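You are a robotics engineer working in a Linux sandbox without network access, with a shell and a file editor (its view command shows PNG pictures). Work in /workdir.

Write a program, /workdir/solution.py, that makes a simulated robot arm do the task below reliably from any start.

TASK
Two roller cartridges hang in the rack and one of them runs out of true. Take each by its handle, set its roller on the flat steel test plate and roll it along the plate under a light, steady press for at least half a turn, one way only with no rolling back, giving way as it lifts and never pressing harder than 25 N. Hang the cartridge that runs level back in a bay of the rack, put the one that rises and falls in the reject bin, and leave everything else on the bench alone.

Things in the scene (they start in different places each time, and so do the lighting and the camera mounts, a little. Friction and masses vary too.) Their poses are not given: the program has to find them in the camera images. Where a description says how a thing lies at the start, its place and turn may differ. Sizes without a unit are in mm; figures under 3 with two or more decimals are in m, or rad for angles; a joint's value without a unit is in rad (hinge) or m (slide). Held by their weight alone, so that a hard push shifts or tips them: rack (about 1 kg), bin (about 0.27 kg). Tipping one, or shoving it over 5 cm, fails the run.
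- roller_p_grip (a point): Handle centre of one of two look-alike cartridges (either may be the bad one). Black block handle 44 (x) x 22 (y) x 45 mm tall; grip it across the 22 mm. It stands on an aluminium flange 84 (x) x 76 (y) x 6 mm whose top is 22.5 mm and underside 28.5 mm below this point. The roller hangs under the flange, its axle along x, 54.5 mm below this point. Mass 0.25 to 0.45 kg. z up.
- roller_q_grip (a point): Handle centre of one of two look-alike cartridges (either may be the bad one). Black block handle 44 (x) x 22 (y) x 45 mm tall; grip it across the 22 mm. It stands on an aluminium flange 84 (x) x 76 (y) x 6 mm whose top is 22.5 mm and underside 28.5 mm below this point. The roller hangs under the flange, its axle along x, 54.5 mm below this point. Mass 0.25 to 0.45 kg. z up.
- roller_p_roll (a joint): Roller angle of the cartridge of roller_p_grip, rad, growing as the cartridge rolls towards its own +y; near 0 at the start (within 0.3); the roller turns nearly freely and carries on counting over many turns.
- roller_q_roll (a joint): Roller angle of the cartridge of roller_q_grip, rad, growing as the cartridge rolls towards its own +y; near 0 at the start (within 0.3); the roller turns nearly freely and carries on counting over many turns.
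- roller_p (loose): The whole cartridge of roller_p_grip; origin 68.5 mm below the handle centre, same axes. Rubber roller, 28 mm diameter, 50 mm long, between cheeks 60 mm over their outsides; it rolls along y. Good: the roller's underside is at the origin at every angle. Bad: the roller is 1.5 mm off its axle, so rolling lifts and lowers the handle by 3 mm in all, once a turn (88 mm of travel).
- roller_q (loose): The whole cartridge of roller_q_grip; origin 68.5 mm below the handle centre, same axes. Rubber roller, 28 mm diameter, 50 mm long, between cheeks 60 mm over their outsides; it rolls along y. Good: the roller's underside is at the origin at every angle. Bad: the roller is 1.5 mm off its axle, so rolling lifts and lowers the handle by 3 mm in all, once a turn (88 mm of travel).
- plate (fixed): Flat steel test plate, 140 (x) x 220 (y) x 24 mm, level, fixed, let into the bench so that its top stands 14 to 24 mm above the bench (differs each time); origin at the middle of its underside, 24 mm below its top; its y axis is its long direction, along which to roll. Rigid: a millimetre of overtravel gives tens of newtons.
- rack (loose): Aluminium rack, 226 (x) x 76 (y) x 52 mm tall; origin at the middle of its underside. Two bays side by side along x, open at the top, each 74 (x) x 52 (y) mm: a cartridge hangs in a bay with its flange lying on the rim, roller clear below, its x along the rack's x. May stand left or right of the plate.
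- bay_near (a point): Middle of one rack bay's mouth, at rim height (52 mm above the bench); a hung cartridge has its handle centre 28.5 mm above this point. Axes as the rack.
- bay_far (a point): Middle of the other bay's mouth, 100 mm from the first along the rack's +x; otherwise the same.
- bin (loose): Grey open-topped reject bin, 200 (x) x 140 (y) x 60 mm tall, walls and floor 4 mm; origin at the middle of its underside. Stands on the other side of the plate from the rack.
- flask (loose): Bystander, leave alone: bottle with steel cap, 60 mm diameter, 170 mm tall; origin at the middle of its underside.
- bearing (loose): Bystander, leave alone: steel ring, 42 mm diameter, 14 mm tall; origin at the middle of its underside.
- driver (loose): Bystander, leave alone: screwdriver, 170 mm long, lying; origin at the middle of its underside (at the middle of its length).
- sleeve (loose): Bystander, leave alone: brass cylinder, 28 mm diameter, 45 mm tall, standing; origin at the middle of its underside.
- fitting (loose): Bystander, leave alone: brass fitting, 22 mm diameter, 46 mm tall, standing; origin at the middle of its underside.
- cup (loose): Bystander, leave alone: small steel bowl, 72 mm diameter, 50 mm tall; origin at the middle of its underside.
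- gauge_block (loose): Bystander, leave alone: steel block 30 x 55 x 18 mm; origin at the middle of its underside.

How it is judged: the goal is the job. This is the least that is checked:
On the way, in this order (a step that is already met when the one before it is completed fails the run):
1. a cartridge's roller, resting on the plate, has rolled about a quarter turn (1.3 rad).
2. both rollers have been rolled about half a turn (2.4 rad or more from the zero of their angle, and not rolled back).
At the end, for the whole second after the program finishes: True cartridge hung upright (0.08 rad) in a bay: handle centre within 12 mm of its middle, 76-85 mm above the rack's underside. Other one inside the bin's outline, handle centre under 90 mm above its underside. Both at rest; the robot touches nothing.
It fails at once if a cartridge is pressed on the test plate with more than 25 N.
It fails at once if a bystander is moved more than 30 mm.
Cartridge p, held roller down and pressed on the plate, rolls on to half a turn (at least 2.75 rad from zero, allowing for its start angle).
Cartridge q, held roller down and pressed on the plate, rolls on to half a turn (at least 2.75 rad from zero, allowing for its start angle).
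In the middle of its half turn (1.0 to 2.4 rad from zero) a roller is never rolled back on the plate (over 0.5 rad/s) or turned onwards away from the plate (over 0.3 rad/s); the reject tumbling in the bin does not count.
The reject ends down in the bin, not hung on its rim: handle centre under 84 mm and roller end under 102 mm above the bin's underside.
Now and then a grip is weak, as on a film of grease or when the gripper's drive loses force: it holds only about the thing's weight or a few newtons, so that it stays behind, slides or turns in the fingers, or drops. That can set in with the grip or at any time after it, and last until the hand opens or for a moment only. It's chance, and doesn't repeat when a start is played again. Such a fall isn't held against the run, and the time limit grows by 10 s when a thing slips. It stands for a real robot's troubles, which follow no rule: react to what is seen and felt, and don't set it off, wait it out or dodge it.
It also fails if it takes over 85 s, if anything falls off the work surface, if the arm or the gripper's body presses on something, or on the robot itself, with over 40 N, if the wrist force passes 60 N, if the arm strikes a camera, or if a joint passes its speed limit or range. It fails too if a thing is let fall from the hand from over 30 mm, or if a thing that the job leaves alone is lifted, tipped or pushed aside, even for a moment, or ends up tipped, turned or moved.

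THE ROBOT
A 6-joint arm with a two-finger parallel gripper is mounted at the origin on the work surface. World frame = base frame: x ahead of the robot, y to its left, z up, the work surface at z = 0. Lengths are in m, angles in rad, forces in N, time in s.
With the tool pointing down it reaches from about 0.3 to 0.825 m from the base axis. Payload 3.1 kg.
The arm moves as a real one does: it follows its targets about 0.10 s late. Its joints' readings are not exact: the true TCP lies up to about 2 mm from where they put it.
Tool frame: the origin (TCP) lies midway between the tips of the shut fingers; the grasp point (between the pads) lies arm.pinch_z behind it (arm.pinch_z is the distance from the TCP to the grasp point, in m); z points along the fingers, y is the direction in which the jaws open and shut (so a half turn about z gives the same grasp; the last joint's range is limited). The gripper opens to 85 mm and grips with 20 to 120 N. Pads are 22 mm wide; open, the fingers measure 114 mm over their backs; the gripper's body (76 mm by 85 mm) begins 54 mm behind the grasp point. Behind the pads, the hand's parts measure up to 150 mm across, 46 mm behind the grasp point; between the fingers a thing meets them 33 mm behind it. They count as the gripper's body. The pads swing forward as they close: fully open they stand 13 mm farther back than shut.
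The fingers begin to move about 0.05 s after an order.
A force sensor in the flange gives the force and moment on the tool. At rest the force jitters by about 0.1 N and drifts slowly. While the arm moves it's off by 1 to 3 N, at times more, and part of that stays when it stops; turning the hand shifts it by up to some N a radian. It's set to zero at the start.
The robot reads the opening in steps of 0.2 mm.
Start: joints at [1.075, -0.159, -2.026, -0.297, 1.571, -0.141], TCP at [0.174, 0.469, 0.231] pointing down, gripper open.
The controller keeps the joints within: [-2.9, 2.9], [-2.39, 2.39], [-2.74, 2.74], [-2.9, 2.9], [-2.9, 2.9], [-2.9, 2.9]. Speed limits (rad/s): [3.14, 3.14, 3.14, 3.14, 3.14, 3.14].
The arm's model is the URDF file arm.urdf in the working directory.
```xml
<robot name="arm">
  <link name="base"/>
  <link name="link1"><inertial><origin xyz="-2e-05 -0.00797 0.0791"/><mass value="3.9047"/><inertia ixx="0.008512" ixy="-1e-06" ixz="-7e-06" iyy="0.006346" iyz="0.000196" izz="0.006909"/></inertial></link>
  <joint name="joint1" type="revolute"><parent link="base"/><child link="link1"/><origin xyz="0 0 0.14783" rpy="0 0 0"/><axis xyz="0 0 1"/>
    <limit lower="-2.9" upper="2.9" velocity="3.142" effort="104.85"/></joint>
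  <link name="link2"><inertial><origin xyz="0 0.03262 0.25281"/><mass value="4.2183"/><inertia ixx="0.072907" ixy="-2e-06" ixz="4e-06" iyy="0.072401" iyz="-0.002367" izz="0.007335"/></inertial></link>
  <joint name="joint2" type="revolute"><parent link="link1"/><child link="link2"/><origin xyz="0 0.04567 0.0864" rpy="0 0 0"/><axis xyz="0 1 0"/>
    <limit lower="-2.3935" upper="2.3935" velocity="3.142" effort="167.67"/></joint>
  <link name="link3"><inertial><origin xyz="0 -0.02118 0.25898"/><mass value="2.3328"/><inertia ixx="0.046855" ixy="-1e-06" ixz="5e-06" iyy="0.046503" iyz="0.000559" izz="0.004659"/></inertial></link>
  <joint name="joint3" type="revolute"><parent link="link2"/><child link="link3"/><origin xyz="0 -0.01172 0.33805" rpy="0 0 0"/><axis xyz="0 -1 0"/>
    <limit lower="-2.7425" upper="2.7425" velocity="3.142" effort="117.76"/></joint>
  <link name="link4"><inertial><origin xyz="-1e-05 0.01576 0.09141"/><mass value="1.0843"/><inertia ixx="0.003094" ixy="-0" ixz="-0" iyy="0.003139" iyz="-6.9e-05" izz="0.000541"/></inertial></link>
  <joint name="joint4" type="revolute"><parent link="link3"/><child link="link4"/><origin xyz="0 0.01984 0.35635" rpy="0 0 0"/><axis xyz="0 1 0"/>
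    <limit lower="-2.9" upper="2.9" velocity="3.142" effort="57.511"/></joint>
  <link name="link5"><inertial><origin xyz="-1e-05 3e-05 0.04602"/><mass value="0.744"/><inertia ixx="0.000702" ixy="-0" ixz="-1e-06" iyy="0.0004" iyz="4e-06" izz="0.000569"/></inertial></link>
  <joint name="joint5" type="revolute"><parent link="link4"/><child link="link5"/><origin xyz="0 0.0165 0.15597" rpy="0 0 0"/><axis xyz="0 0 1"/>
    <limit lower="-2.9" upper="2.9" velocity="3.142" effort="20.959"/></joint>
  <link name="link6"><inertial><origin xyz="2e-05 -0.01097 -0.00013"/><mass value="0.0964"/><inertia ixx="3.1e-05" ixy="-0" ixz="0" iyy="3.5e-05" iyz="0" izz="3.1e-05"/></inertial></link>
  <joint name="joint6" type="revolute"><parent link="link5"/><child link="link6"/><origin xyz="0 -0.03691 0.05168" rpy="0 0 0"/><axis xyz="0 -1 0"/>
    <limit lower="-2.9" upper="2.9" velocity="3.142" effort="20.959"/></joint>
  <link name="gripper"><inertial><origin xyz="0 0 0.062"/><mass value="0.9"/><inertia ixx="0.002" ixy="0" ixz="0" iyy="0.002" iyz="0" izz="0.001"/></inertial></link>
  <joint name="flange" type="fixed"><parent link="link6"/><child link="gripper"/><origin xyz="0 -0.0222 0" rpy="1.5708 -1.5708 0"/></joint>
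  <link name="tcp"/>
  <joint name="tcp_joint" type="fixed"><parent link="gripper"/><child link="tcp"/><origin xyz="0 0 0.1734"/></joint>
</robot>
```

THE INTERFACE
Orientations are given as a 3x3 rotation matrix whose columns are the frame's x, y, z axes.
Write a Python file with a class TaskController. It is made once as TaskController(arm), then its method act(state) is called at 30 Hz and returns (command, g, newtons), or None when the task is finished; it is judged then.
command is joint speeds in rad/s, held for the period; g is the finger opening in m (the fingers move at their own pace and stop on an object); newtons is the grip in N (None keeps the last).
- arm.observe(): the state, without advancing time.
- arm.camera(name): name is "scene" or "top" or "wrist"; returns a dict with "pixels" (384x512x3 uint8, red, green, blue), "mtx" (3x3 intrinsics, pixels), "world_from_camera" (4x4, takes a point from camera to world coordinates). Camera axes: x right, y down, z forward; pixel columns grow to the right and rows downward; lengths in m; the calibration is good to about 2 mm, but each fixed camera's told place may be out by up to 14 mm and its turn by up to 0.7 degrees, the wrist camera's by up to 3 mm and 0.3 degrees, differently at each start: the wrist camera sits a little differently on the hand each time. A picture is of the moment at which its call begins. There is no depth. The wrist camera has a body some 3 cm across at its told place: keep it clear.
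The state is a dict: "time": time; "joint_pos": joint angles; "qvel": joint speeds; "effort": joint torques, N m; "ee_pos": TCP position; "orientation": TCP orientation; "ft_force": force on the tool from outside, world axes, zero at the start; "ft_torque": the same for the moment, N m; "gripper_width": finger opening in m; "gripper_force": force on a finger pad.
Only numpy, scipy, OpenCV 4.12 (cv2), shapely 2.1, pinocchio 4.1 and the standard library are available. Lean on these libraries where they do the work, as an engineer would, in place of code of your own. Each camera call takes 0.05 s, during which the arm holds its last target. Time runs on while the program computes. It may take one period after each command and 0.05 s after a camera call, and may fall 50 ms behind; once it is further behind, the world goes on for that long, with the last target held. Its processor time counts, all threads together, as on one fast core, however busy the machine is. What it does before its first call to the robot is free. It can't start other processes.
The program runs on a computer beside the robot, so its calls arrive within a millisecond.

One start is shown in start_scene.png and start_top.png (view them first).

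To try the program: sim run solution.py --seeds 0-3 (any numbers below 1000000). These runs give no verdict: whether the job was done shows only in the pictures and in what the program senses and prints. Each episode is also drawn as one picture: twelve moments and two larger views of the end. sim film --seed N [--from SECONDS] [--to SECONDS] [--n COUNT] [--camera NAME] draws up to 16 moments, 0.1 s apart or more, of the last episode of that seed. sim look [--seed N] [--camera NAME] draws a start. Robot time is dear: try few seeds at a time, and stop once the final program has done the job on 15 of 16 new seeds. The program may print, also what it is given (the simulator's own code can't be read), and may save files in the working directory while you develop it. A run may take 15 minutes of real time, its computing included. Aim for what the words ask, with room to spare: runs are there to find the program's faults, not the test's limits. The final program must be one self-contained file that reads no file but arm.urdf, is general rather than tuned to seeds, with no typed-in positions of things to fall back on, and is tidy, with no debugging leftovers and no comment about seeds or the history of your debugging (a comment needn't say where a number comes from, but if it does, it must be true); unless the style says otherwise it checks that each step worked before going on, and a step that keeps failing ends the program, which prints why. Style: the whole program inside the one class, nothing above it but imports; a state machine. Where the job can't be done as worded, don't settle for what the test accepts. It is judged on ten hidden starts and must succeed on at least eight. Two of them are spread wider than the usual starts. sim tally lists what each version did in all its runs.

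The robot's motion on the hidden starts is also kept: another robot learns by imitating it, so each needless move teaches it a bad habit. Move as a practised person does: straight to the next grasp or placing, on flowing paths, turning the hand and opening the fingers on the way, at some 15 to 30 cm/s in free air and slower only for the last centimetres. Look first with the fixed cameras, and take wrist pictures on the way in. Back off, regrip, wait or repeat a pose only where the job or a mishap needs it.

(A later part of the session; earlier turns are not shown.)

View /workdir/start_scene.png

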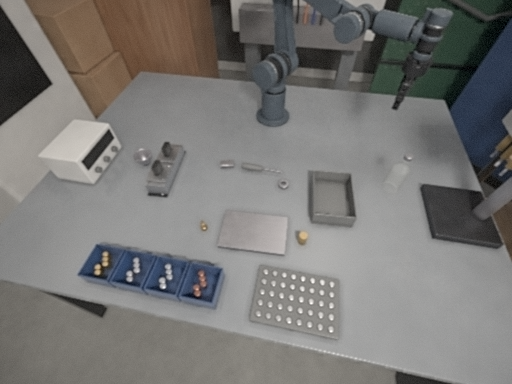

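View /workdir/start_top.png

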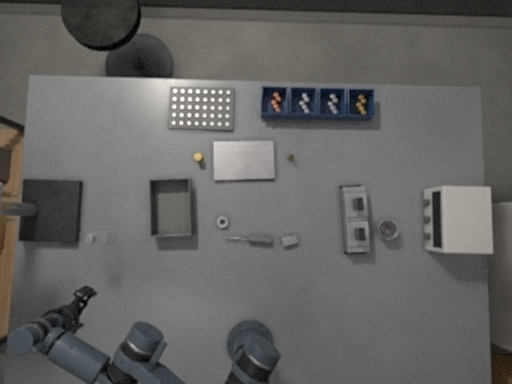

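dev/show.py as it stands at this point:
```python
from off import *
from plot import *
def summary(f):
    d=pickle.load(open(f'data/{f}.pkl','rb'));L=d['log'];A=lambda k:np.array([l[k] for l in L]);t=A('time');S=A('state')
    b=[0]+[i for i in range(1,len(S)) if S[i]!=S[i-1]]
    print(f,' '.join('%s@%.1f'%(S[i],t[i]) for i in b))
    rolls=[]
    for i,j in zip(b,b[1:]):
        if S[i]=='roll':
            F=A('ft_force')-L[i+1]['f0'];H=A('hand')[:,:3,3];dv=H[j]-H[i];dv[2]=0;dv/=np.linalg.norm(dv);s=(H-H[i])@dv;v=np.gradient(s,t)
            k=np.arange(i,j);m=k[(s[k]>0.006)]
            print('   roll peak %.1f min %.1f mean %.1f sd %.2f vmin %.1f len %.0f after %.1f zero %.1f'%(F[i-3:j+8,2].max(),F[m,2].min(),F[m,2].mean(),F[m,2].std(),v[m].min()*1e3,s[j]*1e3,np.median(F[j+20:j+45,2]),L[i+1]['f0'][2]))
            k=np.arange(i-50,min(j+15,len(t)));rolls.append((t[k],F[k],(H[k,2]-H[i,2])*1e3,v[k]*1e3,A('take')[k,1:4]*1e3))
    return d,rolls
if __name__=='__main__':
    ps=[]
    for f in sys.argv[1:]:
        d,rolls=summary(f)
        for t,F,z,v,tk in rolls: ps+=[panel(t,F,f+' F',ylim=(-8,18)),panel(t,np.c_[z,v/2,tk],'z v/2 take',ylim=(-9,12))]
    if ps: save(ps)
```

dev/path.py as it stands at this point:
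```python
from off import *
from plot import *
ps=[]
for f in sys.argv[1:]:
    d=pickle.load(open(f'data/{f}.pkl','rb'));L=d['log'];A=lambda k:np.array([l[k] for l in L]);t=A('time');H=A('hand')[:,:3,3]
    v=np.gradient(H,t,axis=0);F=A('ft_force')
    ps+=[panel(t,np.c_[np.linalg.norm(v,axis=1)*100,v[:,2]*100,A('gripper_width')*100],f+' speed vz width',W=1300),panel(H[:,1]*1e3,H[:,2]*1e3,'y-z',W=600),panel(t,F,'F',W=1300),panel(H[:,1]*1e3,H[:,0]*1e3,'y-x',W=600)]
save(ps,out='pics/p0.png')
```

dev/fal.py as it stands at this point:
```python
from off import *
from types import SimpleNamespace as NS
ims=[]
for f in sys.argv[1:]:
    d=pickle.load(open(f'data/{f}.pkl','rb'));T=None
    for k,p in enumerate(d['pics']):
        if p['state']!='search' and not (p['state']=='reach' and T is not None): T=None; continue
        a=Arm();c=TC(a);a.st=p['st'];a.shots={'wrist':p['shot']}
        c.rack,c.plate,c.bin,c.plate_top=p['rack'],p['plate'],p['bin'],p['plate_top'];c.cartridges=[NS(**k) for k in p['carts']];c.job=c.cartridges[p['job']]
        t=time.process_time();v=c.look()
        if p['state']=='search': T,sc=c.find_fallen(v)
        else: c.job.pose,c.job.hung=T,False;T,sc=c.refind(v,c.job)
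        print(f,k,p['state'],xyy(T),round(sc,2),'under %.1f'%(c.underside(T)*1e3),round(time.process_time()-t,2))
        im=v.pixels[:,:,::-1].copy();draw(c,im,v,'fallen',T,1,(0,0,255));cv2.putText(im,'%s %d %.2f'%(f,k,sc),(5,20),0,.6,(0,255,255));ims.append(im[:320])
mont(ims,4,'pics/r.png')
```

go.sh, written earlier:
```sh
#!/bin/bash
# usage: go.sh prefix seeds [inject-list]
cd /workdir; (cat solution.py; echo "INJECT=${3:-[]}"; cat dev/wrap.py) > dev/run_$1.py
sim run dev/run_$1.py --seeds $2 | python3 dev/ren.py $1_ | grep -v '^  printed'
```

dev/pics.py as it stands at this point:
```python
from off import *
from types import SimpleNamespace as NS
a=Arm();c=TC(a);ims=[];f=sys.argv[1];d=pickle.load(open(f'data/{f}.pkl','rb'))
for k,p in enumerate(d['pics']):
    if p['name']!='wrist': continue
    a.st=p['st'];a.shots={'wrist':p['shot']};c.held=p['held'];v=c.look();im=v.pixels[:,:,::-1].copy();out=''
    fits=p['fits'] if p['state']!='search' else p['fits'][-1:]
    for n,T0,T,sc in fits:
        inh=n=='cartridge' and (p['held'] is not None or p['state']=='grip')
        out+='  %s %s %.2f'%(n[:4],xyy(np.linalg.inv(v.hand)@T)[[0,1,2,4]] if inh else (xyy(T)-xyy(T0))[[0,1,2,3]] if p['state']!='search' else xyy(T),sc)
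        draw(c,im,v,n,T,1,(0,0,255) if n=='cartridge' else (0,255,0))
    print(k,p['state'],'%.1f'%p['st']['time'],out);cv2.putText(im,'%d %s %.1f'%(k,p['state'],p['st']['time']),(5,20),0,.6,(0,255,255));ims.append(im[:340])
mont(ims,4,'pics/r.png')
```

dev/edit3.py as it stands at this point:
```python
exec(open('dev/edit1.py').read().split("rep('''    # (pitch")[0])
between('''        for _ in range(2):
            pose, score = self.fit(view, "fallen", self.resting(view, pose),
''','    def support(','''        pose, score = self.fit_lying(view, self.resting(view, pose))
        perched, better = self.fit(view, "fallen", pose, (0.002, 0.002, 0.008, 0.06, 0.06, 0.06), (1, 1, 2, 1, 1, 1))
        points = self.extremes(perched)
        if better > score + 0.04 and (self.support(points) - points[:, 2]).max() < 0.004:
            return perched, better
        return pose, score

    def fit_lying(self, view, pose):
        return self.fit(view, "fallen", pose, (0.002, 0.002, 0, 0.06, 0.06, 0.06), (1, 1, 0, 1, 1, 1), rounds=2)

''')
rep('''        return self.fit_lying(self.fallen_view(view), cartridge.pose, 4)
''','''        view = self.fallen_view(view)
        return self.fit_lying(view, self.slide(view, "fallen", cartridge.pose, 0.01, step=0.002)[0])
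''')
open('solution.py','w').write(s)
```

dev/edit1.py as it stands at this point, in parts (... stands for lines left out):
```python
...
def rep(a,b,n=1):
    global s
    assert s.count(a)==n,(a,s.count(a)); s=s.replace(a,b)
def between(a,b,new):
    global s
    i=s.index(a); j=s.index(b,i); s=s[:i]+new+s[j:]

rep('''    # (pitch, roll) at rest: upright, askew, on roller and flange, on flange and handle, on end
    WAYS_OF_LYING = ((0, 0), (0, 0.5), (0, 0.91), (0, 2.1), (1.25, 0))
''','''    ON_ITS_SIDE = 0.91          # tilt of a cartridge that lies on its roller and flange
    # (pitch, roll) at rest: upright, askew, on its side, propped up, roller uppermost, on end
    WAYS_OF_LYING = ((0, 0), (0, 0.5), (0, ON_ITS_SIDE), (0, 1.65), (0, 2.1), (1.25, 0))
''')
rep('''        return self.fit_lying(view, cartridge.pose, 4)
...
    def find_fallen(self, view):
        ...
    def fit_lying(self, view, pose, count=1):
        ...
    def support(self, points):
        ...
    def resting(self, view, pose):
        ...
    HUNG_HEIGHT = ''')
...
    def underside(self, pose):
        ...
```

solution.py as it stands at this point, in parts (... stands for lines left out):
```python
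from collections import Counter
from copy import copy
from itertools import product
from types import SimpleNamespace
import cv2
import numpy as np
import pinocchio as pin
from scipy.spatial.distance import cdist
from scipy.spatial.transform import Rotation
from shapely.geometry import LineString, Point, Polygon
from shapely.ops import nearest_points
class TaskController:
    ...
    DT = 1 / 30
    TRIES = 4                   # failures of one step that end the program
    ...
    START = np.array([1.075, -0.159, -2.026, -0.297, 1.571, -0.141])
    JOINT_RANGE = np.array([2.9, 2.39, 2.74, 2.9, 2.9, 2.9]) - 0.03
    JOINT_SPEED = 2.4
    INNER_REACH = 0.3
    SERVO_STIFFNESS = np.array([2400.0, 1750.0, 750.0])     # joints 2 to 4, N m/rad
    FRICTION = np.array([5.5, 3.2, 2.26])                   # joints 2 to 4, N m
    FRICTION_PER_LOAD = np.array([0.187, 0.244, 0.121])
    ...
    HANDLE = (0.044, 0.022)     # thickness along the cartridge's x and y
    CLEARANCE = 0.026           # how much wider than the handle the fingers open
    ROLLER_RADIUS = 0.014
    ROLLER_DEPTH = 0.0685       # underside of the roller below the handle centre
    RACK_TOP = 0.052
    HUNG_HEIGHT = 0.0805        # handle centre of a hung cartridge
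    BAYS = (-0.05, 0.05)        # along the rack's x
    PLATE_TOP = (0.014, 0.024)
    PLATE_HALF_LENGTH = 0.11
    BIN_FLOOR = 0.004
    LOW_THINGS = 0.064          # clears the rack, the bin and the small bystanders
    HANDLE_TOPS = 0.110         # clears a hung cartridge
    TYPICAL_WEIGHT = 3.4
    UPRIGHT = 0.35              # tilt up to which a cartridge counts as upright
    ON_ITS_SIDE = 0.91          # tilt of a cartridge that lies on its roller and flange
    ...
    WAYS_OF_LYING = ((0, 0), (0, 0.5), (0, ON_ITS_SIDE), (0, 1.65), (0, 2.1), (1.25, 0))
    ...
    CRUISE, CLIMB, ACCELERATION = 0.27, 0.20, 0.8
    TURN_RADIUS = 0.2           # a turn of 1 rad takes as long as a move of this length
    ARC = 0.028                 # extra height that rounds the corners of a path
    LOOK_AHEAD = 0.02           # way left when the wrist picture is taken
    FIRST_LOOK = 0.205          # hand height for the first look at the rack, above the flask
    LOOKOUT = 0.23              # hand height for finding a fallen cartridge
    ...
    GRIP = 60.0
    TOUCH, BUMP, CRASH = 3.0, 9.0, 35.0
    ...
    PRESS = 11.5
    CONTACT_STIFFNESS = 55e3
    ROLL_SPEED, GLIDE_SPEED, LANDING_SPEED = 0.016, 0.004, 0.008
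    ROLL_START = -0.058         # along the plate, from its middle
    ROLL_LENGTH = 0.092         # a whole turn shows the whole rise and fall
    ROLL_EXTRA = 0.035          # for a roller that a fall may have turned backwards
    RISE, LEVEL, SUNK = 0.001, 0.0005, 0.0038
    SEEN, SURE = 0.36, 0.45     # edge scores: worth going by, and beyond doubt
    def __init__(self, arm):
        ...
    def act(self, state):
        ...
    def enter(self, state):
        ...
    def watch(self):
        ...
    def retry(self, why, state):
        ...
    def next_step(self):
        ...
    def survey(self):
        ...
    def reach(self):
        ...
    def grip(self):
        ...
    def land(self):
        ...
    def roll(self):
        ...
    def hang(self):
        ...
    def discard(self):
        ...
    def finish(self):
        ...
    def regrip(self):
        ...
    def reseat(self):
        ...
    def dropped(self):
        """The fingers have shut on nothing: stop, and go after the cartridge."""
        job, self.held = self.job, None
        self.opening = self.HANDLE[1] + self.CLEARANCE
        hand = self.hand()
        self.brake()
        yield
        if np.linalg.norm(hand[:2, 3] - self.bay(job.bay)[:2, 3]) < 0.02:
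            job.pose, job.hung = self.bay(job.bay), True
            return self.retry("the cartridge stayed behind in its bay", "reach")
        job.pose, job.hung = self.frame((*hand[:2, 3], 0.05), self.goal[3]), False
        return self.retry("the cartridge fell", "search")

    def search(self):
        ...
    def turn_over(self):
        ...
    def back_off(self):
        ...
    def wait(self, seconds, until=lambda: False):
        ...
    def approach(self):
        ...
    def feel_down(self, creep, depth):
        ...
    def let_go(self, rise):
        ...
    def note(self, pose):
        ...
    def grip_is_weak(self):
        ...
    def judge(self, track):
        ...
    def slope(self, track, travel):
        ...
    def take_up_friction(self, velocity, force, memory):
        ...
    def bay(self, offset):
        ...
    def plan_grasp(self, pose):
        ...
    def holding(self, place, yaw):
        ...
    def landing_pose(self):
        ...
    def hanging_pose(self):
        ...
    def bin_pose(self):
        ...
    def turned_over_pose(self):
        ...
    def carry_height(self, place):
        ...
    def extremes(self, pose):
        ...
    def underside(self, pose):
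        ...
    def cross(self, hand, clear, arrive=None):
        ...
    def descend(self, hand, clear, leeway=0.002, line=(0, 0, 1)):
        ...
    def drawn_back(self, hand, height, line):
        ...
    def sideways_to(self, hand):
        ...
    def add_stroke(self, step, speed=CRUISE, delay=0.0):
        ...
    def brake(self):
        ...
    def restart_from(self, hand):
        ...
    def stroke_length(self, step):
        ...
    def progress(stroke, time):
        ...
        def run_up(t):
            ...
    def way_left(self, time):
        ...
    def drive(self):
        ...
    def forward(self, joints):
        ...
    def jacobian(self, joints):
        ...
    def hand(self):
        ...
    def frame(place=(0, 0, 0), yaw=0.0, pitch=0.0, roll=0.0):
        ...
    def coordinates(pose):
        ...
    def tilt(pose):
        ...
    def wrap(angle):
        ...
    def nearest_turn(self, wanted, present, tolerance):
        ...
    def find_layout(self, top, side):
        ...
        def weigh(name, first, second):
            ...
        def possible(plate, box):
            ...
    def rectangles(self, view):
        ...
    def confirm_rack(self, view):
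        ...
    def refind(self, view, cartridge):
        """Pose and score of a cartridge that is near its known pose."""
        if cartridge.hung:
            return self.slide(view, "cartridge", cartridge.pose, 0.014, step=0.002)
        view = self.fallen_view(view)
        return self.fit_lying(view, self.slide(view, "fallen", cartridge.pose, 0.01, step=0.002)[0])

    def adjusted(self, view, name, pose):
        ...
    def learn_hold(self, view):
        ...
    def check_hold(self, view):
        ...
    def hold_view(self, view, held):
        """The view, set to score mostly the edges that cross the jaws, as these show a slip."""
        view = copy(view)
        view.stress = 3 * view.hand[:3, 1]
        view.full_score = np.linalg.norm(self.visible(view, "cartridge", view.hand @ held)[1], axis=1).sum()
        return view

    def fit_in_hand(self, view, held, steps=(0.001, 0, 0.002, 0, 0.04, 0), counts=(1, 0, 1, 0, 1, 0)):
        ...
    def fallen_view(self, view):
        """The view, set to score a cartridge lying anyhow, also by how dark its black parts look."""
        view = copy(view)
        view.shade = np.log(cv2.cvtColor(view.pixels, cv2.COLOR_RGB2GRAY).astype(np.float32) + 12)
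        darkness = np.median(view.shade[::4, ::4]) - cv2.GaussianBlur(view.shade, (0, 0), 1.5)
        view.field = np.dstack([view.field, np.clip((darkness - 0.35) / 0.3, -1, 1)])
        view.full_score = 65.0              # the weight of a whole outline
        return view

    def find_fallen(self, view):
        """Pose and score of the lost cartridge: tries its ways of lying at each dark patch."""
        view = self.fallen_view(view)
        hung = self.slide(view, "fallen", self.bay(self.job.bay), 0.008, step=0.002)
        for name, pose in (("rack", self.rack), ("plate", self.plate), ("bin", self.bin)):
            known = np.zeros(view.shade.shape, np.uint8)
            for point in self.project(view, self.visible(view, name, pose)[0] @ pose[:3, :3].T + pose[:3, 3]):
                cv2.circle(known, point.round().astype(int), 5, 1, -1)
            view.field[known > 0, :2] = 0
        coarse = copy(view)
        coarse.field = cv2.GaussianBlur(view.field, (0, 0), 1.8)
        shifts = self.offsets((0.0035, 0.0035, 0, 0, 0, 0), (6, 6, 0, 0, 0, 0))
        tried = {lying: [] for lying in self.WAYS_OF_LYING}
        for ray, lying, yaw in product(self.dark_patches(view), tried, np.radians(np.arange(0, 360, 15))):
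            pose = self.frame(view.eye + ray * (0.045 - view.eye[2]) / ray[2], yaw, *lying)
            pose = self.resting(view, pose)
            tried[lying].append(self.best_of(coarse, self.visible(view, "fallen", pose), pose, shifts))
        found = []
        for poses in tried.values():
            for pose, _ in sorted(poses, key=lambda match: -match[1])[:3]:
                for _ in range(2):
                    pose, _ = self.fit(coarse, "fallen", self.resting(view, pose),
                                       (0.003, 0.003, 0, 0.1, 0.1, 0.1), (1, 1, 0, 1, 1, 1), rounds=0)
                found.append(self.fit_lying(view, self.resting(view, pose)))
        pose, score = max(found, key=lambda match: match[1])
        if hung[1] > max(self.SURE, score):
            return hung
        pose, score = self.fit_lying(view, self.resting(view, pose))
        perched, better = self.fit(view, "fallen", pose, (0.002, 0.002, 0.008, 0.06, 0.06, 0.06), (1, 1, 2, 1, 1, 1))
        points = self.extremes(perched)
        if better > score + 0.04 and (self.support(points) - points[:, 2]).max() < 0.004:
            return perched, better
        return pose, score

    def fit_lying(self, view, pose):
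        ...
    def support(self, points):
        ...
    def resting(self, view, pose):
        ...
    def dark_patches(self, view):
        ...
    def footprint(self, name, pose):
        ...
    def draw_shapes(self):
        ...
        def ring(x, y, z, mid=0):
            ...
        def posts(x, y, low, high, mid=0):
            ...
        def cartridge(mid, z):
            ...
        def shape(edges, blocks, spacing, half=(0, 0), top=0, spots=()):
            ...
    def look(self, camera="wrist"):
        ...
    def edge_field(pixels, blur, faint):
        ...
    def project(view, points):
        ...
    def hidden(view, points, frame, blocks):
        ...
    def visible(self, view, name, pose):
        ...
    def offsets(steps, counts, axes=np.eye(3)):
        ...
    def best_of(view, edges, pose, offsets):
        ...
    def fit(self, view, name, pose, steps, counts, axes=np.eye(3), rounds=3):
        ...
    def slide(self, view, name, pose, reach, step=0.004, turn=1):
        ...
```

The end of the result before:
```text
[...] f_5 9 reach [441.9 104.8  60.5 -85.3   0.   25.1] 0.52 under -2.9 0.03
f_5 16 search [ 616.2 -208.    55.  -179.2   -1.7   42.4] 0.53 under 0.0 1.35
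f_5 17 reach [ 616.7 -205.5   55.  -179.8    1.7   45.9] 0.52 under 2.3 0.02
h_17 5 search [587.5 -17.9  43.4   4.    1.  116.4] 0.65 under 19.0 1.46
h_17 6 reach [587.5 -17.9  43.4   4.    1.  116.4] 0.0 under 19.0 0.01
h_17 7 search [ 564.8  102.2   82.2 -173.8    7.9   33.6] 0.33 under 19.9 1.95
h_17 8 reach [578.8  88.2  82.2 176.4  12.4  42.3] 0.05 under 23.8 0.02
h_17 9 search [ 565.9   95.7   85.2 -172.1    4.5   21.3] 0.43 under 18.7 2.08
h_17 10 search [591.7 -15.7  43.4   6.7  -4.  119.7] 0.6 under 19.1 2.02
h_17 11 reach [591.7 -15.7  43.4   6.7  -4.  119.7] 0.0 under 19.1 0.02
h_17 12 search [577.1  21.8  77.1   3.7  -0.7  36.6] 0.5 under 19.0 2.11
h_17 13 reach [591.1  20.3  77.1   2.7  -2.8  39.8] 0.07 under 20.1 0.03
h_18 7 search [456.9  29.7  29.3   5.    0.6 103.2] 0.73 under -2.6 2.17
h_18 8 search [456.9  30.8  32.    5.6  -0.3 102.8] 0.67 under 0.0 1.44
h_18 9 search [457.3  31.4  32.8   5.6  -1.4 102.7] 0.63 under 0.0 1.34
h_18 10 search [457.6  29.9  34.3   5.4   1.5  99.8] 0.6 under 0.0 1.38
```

```bash
cd /workdir && sed -i 's/the cartridge stayed behind in its bay/the cartridge left the fingers over its bay/' solution.py && dev/go.sh i 17 "[('land',1,1.2,0.2,0.03)]"; python3 dev/show.py i_17; sed -i "s/draw(c,im,v,n,T,1,(0,0,255) if n=='cartridge' else/draw(c,im,v,n,T,1,(0,0,255) if n in('cartridge','fallen') else/" dev/pics.py; python3 dev/pics.py i_17
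```

```text
seed 17: ran (55.84 s, 2.21 s of it while the program computed)
  peaks (forces smoothed over 0.04 s; joint_speed as a share of its limit): {'wrist_N': 13.49, 'joint_speed': 0.57}
    inject land 4.4
    4.9 s: the cartridge fell
    37.1 s: true, height range 0.1 mm
    50.5 s: reject, height range 3.0 mm
    Done.
seed 17 drawn, picture: /workdir/pics/film_45_17.png
1 run
i_17 survey@0.0 reach@0.3 grip@2.8 land@3.1 dropped@4.8 search@4.9 reach@6.0 grip@9.2 turn_over@9.6 search@14.0 reach@15.5 grip@18.2 hang@18.6 reach@22.6 grip@24.7 land@25.1 roll@28.5 hang@37.1 reach@39.6 grip@41.0 land@41.4 roll@44.2 discard@50.5 finish@53.6 end@54.5
   roll peak 12.3 min 8.6 mean 11.1 sd 0.67 vmin 13.5 len 129 after 0.1 zero -2.6
   roll peak 14.3 min 8.3 mean 10.9 sd 0.61 vmin 13.6 len 93 after -0.7 zero -2.5
2 reach 1.8   load [14.2 -8.2  0.  -1.1] 0.60  cart [0.5 0.  0.  2.3] 0.65
3 grip 3.1   cart [-1.1  0.  -1.4  0.1] 0.62  cart [-0.2  0.   1.1  1.6] 0.64
4 land 4.8   cart [-0.2  0.   1.1  1.6] 0.10  cart [0.9 0.  3.6 6.7] 0.16  cart [-5.7  0.  -6.4 -9.9] 0.20  plat [-4.5 -3.   0.   0.6] 0.77
5 search 6.0   fall [596.  -16.6  31.5  17.6   0.1 119.4] 0.67
6 reach 8.2   fall [ 1.  -2.5  0.   0.6] 0.77  fall [-0.5  0.5  0.   0. ] 0.79
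7 grip 9.6   cart [-6.3 -0.6 -8.6  0. ] 0.39  cart [-5.  -0.6 -7.1  0. ] 0.45
8 search 15.5   fall [611.5  64.9  63.4  17.6  -0.1  53.9] 0.61
9 reach 17.4   fall [0.  0.  0.  0.6] 0.59  fall [0. 0. 0. 0.] 0.59
10 grip 18.6   cart [-5.7  0.9 -5.   0. ] 0.75  cart [-7.9  0.9 -8.7  0. ] 0.74
11 hang 21.4 
12 hang 22.6   cart [-1.5  1.   0.   0.6] 0.58
13 reach 24.1   cart [0.  1.5 0.  0.6] 0.65
14 grip 25.1   cart [-0.5 -0.2 -1.2  0.1] 0.60  cart [-0.2 -0.2 -0.7  1.6] 0.62
15 land 26.7   cart [-0.2 -0.2 -0.7  1.6] 0.54  cart [-0.1 -0.2 -1.2  1. ] 0.56  cart [ 0.  -0.2 -0.7  0.8] 0.55  plat [0. 0. 0. 0.] 0.74
16 hang 38.2   cart [-0.2 -0.2 -0.7  1.6] 0.59  cart [ 0.3 -0.2  1.3  1.3] 0.60  cart [ 0.3 -0.2  1.2  1.6] 0.60
17 hang 39.6   cart [0.  3.5 0.  0. ] 0.66
18 reach 40.1   cart [-0.5 -0.5  0.   1.1] 0.68
19 grip 41.4   cart [-1.2 -0.2 -0.1  0. ] 0.56  cart [-1.1 -0.2 -0.9  1.5] 0.59
20 land 42.9   cart [-1.1 -0.2 -0.9  1.5] 0.54  cart [-1.2 -0.2 -1.4  1.2] 0.55  cart [-1.1 -0.2 -1.3  1.5] 0.55  plat [0. 0. 0. 0.] 0.76
21 discard 52.1   cart [-1.1 -0.2 -0.9  1.5] 0.62  cart [-1.  -0.2 -0.6  1.5] 0.63  cart [-0.9 -0.2 -0.5  1.5] 0.62  bin [-3.7  1.5  0.  -1.1] 0.63
```

View /workdir/pics/r.png

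```bash
cd /workdir && dev/go.sh i 18 "[('discard',1,0.9,0.2,0.03),('hang',1,0.9,0.2,0.03)]"; python3 dev/show.py i_18; python3 dev/path.py i_17 i_18
```

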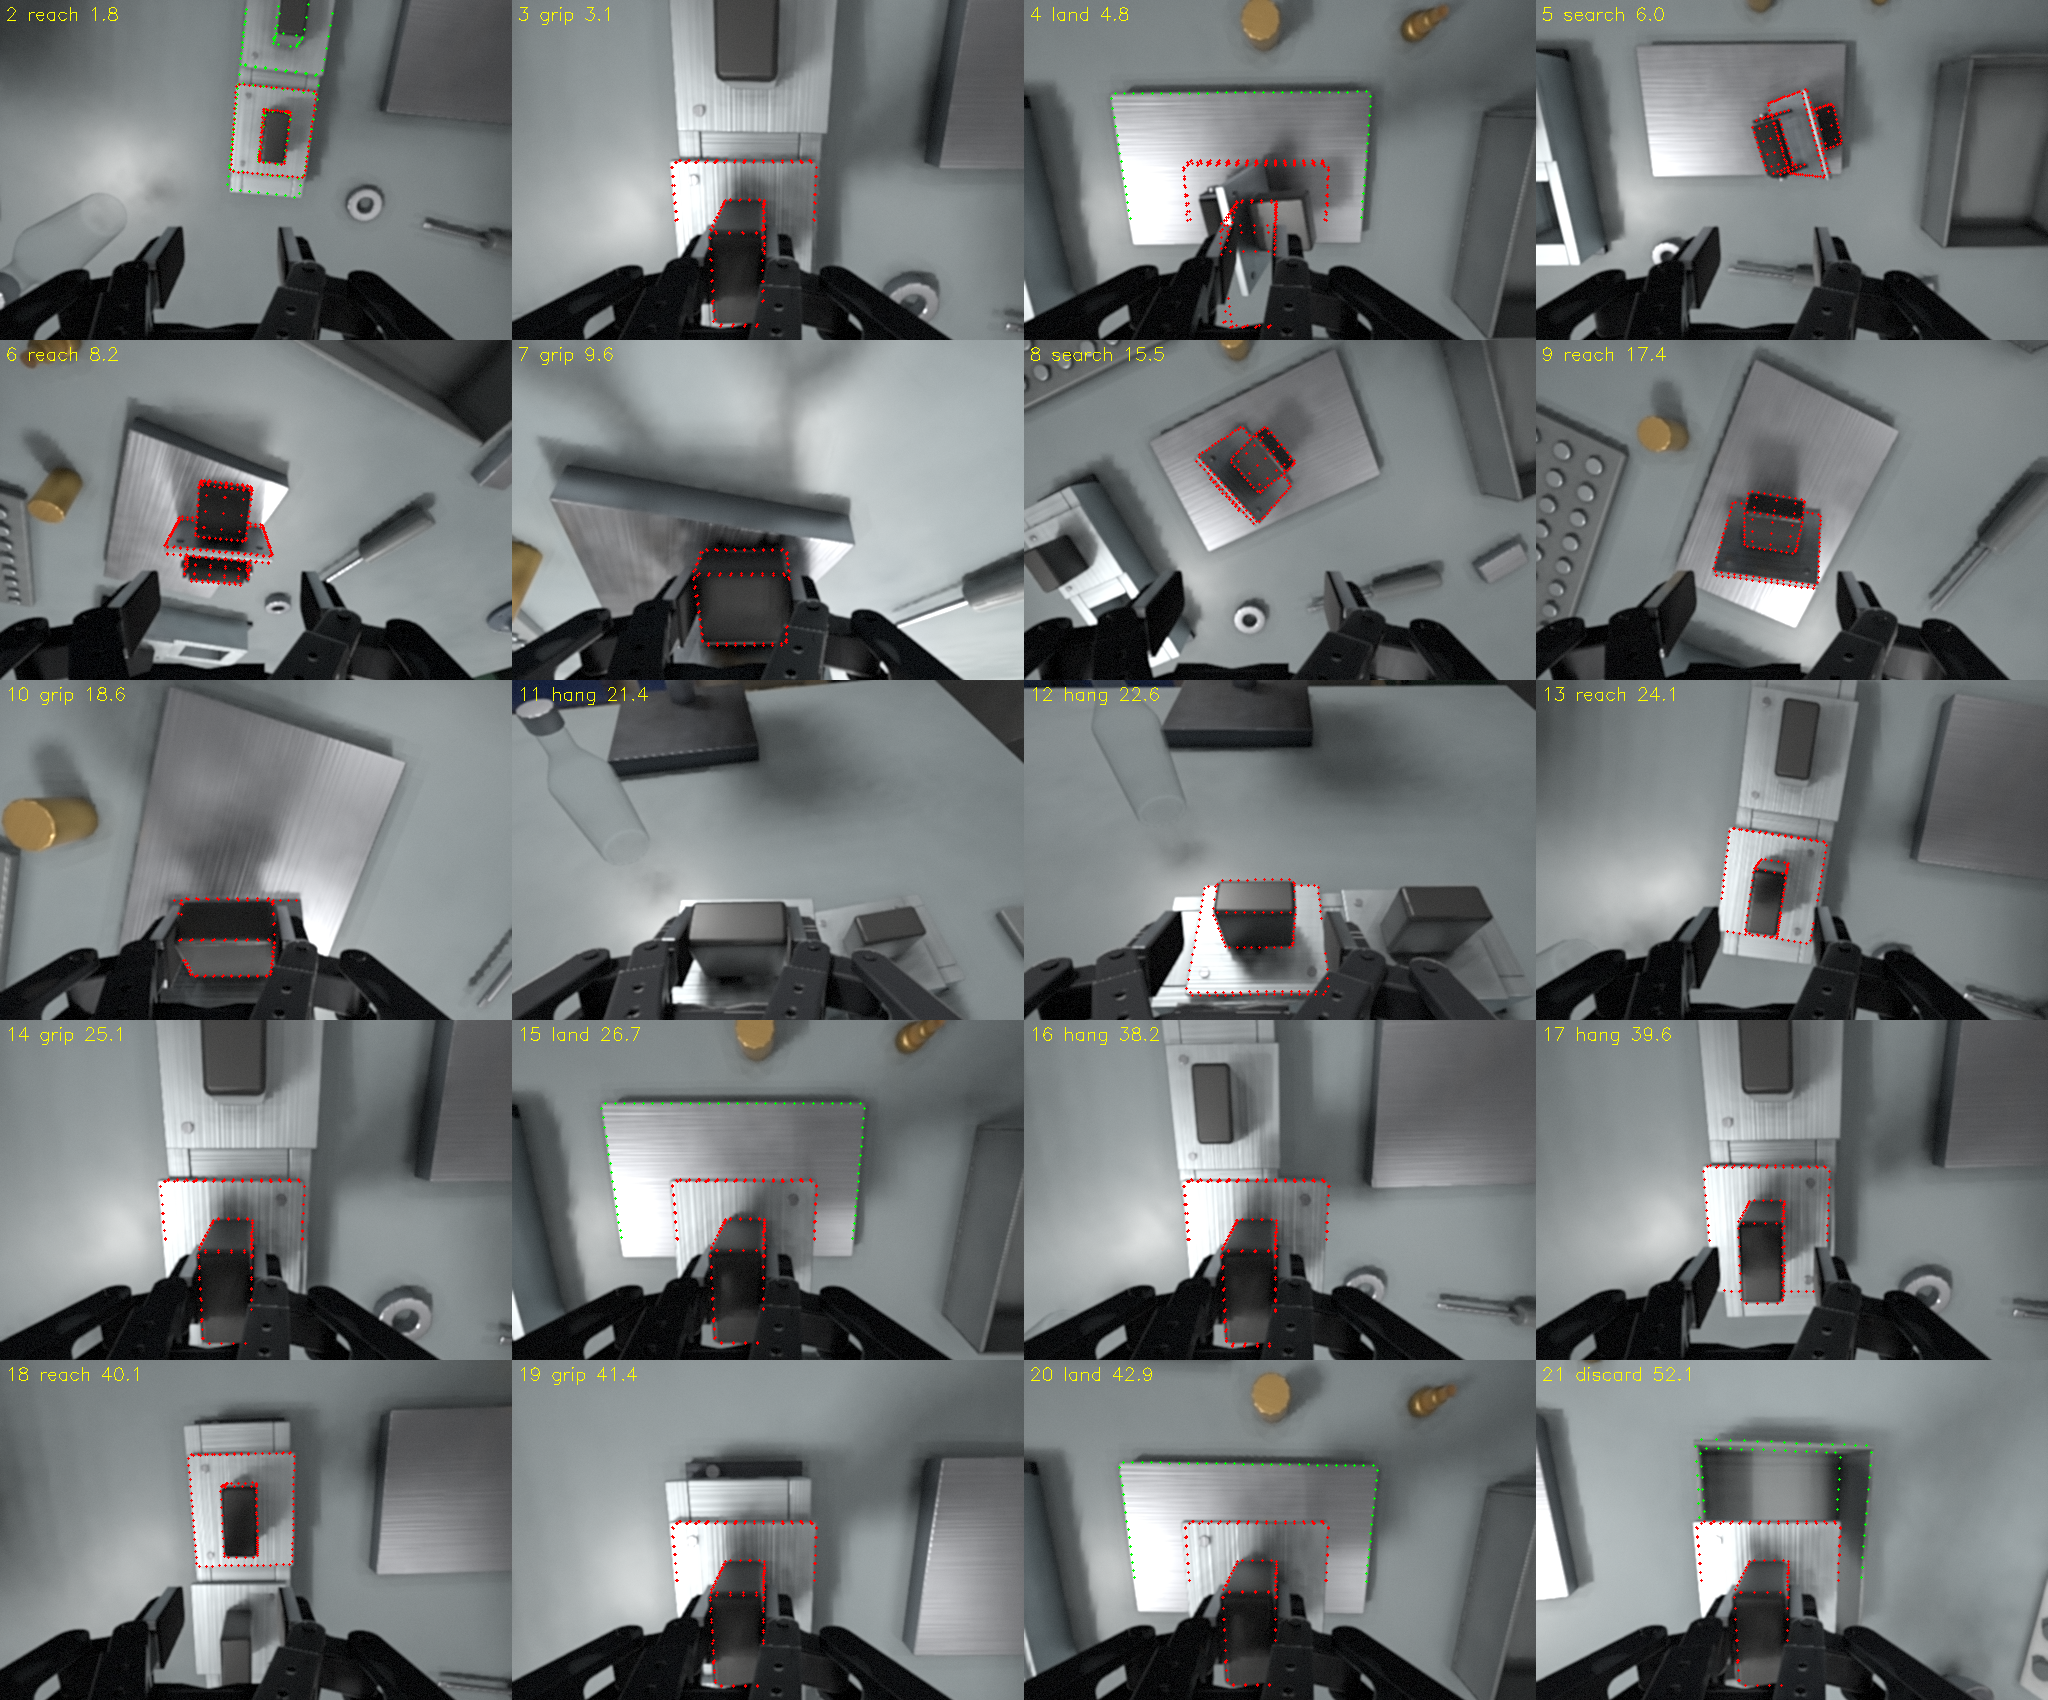

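```text
seed 18: ran (54.09 s, 5.42 s of it while the program computed)
  peaks (forces smoothed over 0.04 s; joint_speed as a share of its limit): {'wrist_N': 11.47, 'joint_speed': 0.67}
    13.5 s: true, height range 0.1 mm
    inject hang 14.4
    14.8 s: the cartridge left the fingers over its bay
    14.9 s: the cartridge is not where it was expected
    44.6 s: reject, height range 3.0 mm
    inject discard 45.55
    46.0 s: the cartridge fell
    47.0 s: the cartridge was not found
    48.6 s: the cartridge was not found
    50.4 s: the cartridge was not found
    Giving up: the cartridge was not found, 4 times.
seed 18 drawn, picture: /workdir/pics/film_46_18.png
1 run
i_18 survey@0.0 reach@0.3 grip@2.9 land@3.3 roll@7.1 hang@13.5 dropped@14.8 reach@14.8 search@14.9 reach@16.1 grip@19.6 turn_over@19.9 search@24.3 reach@25.7 grip@28.3 hang@28.6 reach@33.0 grip@35.0 land@35.4 roll@38.2 discard@44.6 dropped@46.0 search@46.0 end@51.9
   roll peak 12.5 min 10.1 mean 11.2 sd 0.37 vmin 14.6 len 93 after 2.6 zero -3.3
   roll peak 13.4 min 10.3 mean 11.3 sd 0.36 vmin 14.0 len 93 after 1.8 zero -2.7
```

View /workdir/pics/film_46_18.png

```bash
cd /workdir && python3 dev/fal.py i_18
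```

View /workdir/pics/r.png

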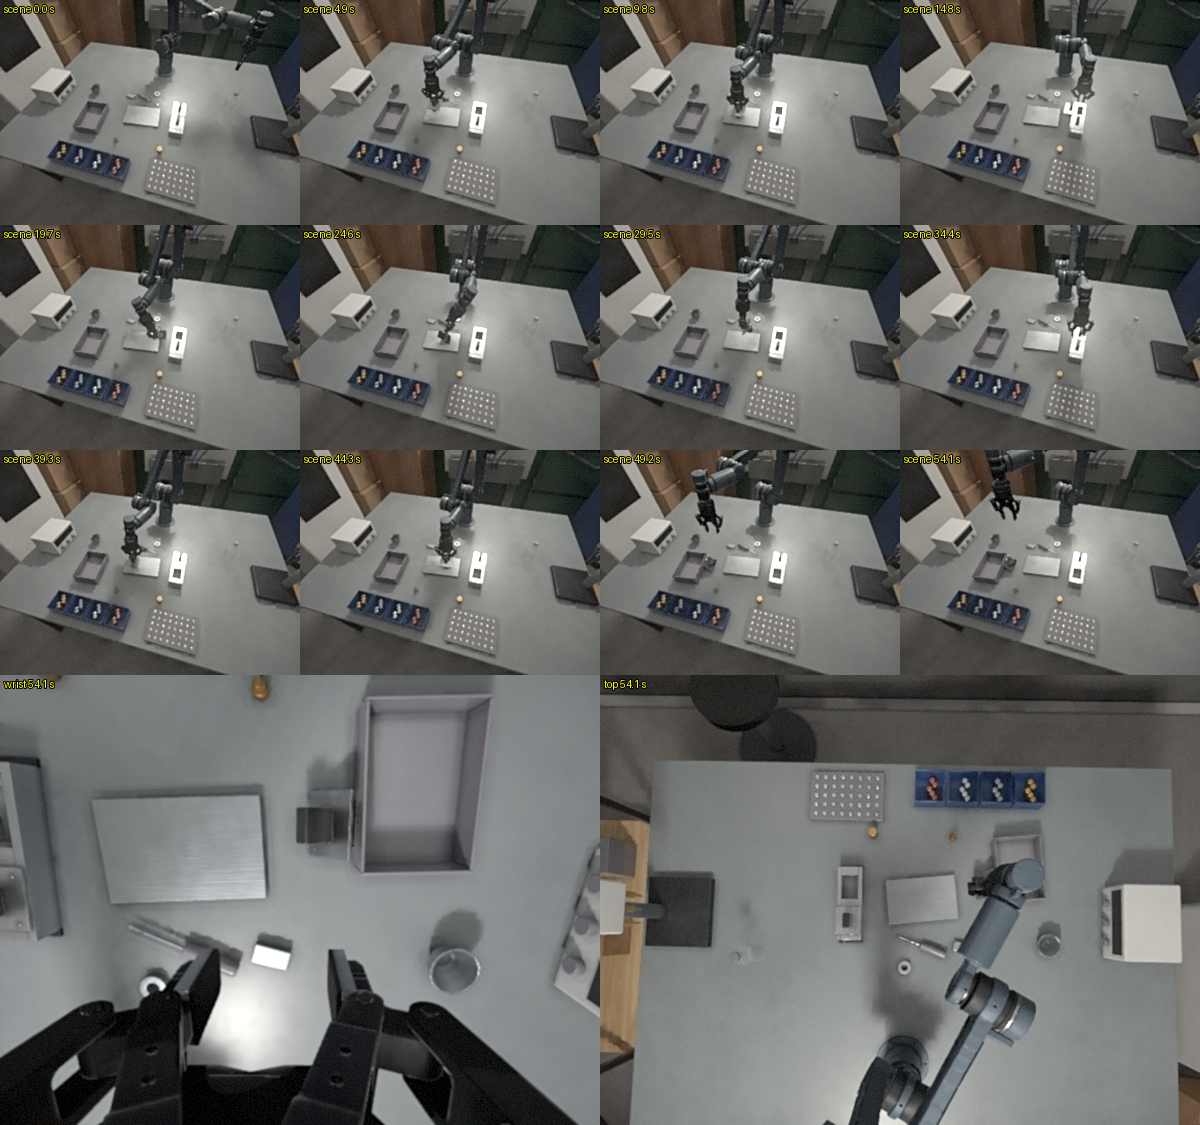

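```text
i_18 7 search [456.2  31.1  32.6   8.2  -1.7 103.5] 0.71 under 0.0 1.49
i_18 8 reach [458.2  32.6  32.6   7.3   0.1 102.9] 0.64 under 0.8 0.02
i_18 10 search [504.5 -49.8  63.5   7.5  -0.2  53.9] 0.6 under 16.1 1.92
i_18 11 reach [506.5 -48.8  63.5   6.7  -0.5  49.5] 0.56 under 13.8 0.02
i_18 18 search [ 557.5 -237.9   51.8 -174.7   -1.8   47.8] 0.43 under 0.4 1.58
i_18 19 search [ 558.4 -235.7   61.2 -174.8   -2.3   31.1] 0.42 under -0.4 1.41
i_18 20 search [ 557.9 -234.8   58.7 -175.    -2.7   35.4] 0.42 under -0.8 1.4
i_18 21 search [ 558.2 -233.8   59.1 -173.1   -2.3   35.9] 0.42 under 0.0 1.44
```

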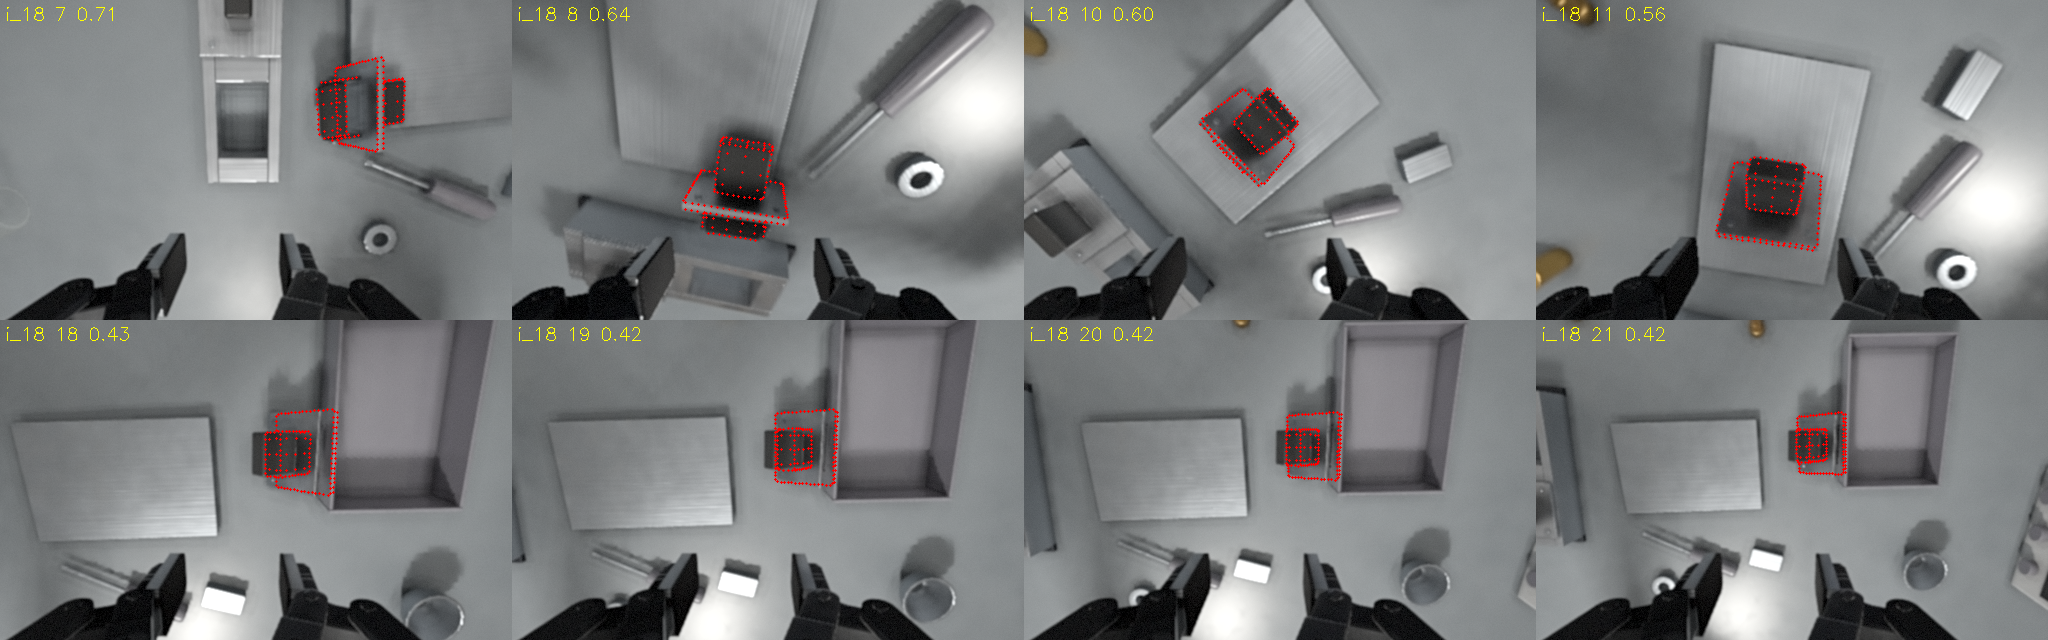

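```bash
cd /workdir && cat > dev/edit4.py <<'E'
exec(open('dev/edit1.py').read().split("rep('''    # (pitch")[0])
between('''        darkness = np.median''','''        return view

    def find_fallen''','''        usual = np.median(view.shade[::4, ::4])
        darkness = np.clip((usual - cv2.GaussianBlur(view.shade, (0, 0), 1.5) - 0.35) / 0.3, -1, 1)
        dark_edges = self.edge_field(np.minimum(view.pixels, np.exp(usual - 0.35) - 12), 1.0, 0.02)
        view.field = np.dstack([view.field + 0.7 * cv2.GaussianBlur(dark_edges, (0, 0), 1.3), darkness])
        view.full_score = 75.0              # the weight of a whole outline
''')
rep('''        view = self.fallen_view(view)
        hung =''','''        self.bin = self.adjusted(view, "bin", self.bin)     # the fall may have nudged it
        view = self.fallen_view(view)
        hung =''')
open('solution.py','w').write(s)
E
python3 dev/edit4.py; python3 dev/fal.py f_4 f_5 h_17 h_18 i_17 i_18
```

```text
f_4 5 search [ 569.5   -9.8   69.  -166.7   -0.9   48.4] 0.79 under 18.5 2.0
f_4 6 reach [ 570.5  -10.8   69.  -167.2    0.6   49.6] 0.51 under 19.5 0.04
f_4 18 search [509.9 231.5  49.6 171.6   3.5  52.4] 0.64 under 0.0 1.95
f_4 19 reach [509.9 231.   49.6 172.8   1.   52.8] 0.56 under 1.7 0.03
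f_5 4 search [442.5 103.4  57.2 -84.5   1.2  38.5] 0.7 under 0.0 1.55
f_5 5 reach [442.5 105.4  57.2 -82.4  -1.2  37.4] 0.72 under -0.7 0.03
f_5 6 search [443.1 104.6  56.1 -82.7  -2.4  41.6] 0.59 under 0.4 1.7
f_5 7 reach [441.6 104.1  56.1 -84.   -0.6  35. ] 0.58 under -2.8 0.03
f_5 8 search [443.6 105.6  60.2 -86.1   0.   31.1] 0.66 under -0.4 1.57
f_5 9 reach [444.1 104.6  60.2 -84.4  -0.1  32.9] 0.6 under 0.4 0.02
f_5 16 search [ 616.1 -208.    54.3 -179.7   -0.9   42.4] 0.6 under -0.4 1.31
f_5 17 reach [ 616.6 -205.5   54.3 -179.7    2.5   45.9] 0.57 under 1.3 0.02
h_17 5 search [588.4 -18.5  42.7   4.9   0.4 116.1] 0.71 under 18.4 1.37
h_17 6 reach [588.4 -18.5  42.7   4.9   0.4 116.1] 0.0 under 18.4 0.02
h_17 7 search [553.8  47.5  54.2 -26.1   5.9 101.4] 0.4 under 17.8 1.28
h_17 8 reach [565.3  54.5  54.2 -33.1  14.2  98.4] 0.2 under 11.6 0.02
h_17 9 search [573.9  61.7  52.6   4.3   1.1  99.7] 0.59 under 18.5 1.3
h_17 10 search [591.7 -14.7  43.4   7.5  -4.1 120.5] 0.82 under 19.6 1.28
h_17 11 reach [591.7 -14.7  43.4   7.5  -4.1 120.5] 0.0 under 19.6 0.02
h_17 12 search [577.1  21.8  77.1   4.3  -0.8  36.6] 0.66 under 19.0 1.68
h_17 13 reach [591.1  22.3  77.1   6.   -5.   27.5] 0.17 under 12.8 0.04
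h_18 7 search [456.9  30.5  30.9   5.4   0.1 103.6] 0.9 under -0.5 1.74
h_18 8 search [456.9  30.8  31.9   5.7   0.3 102.9] 0.82 under 0.0 1.68
h_18 9 search [457.3  31.4  32.8   5.6  -1.4 102.7] 0.77 under 0.0 1.63
h_18 10 search [457.6  29.8  33.8   5.4   1.5  99.8] 0.73 under -0.5 1.72
i_17 5 search [595.7 -17.7  41.7  17.3   0.9 117.9] 0.75 under 18.3 1.78
i_17 6 reach [596.2 -18.7  41.7  18.4   0.9 120.6] 0.96 under 20.1 0.03
i_17 8 search [611.5  64.4  66.4  17.6   0.3  54. ] 0.71 under 19.0 1.68
i_17 9 reach [611.5  64.4  66.4  18.1   0.3  54. ] 0.71 under 19.0 0.03
i_18 7 search [455.8  30.5  31.4   8.4  -1.  103.6] 0.89 under -0.7 1.44
i_18 8 reach [457.8  33.5  31.4   7.2  -0.  102.9] 0.74 under -0.4 0.02
i_18 10 search [504.5 -49.8  63.5   7.4  -0.2  53.9] 0.71 under 16.1 1.47
i_18 11 reach [506.  -48.8  63.5   6.5   1.2  49.7] 0.64 under 13.8 0.02
i_18 18 search [ 556.3 -225.2   48.5 -176.9   -0.8   51.2] 0.52 under 0.0 1.34
i_18 19 search [ 556.8 -224.3   51.4 -176.6   -0.9   48.1] 0.49 under 0.6 1.47
i_18 20 search [ 556.8 -224.9   49.7 -176.    -0.7   49.5] 0.49 under 0.0 1.45
i_18 21 search [ 558.7 -239.3   52.5 -176.6   -0.8   51.2] 0.42 under 4.0 1.48
```

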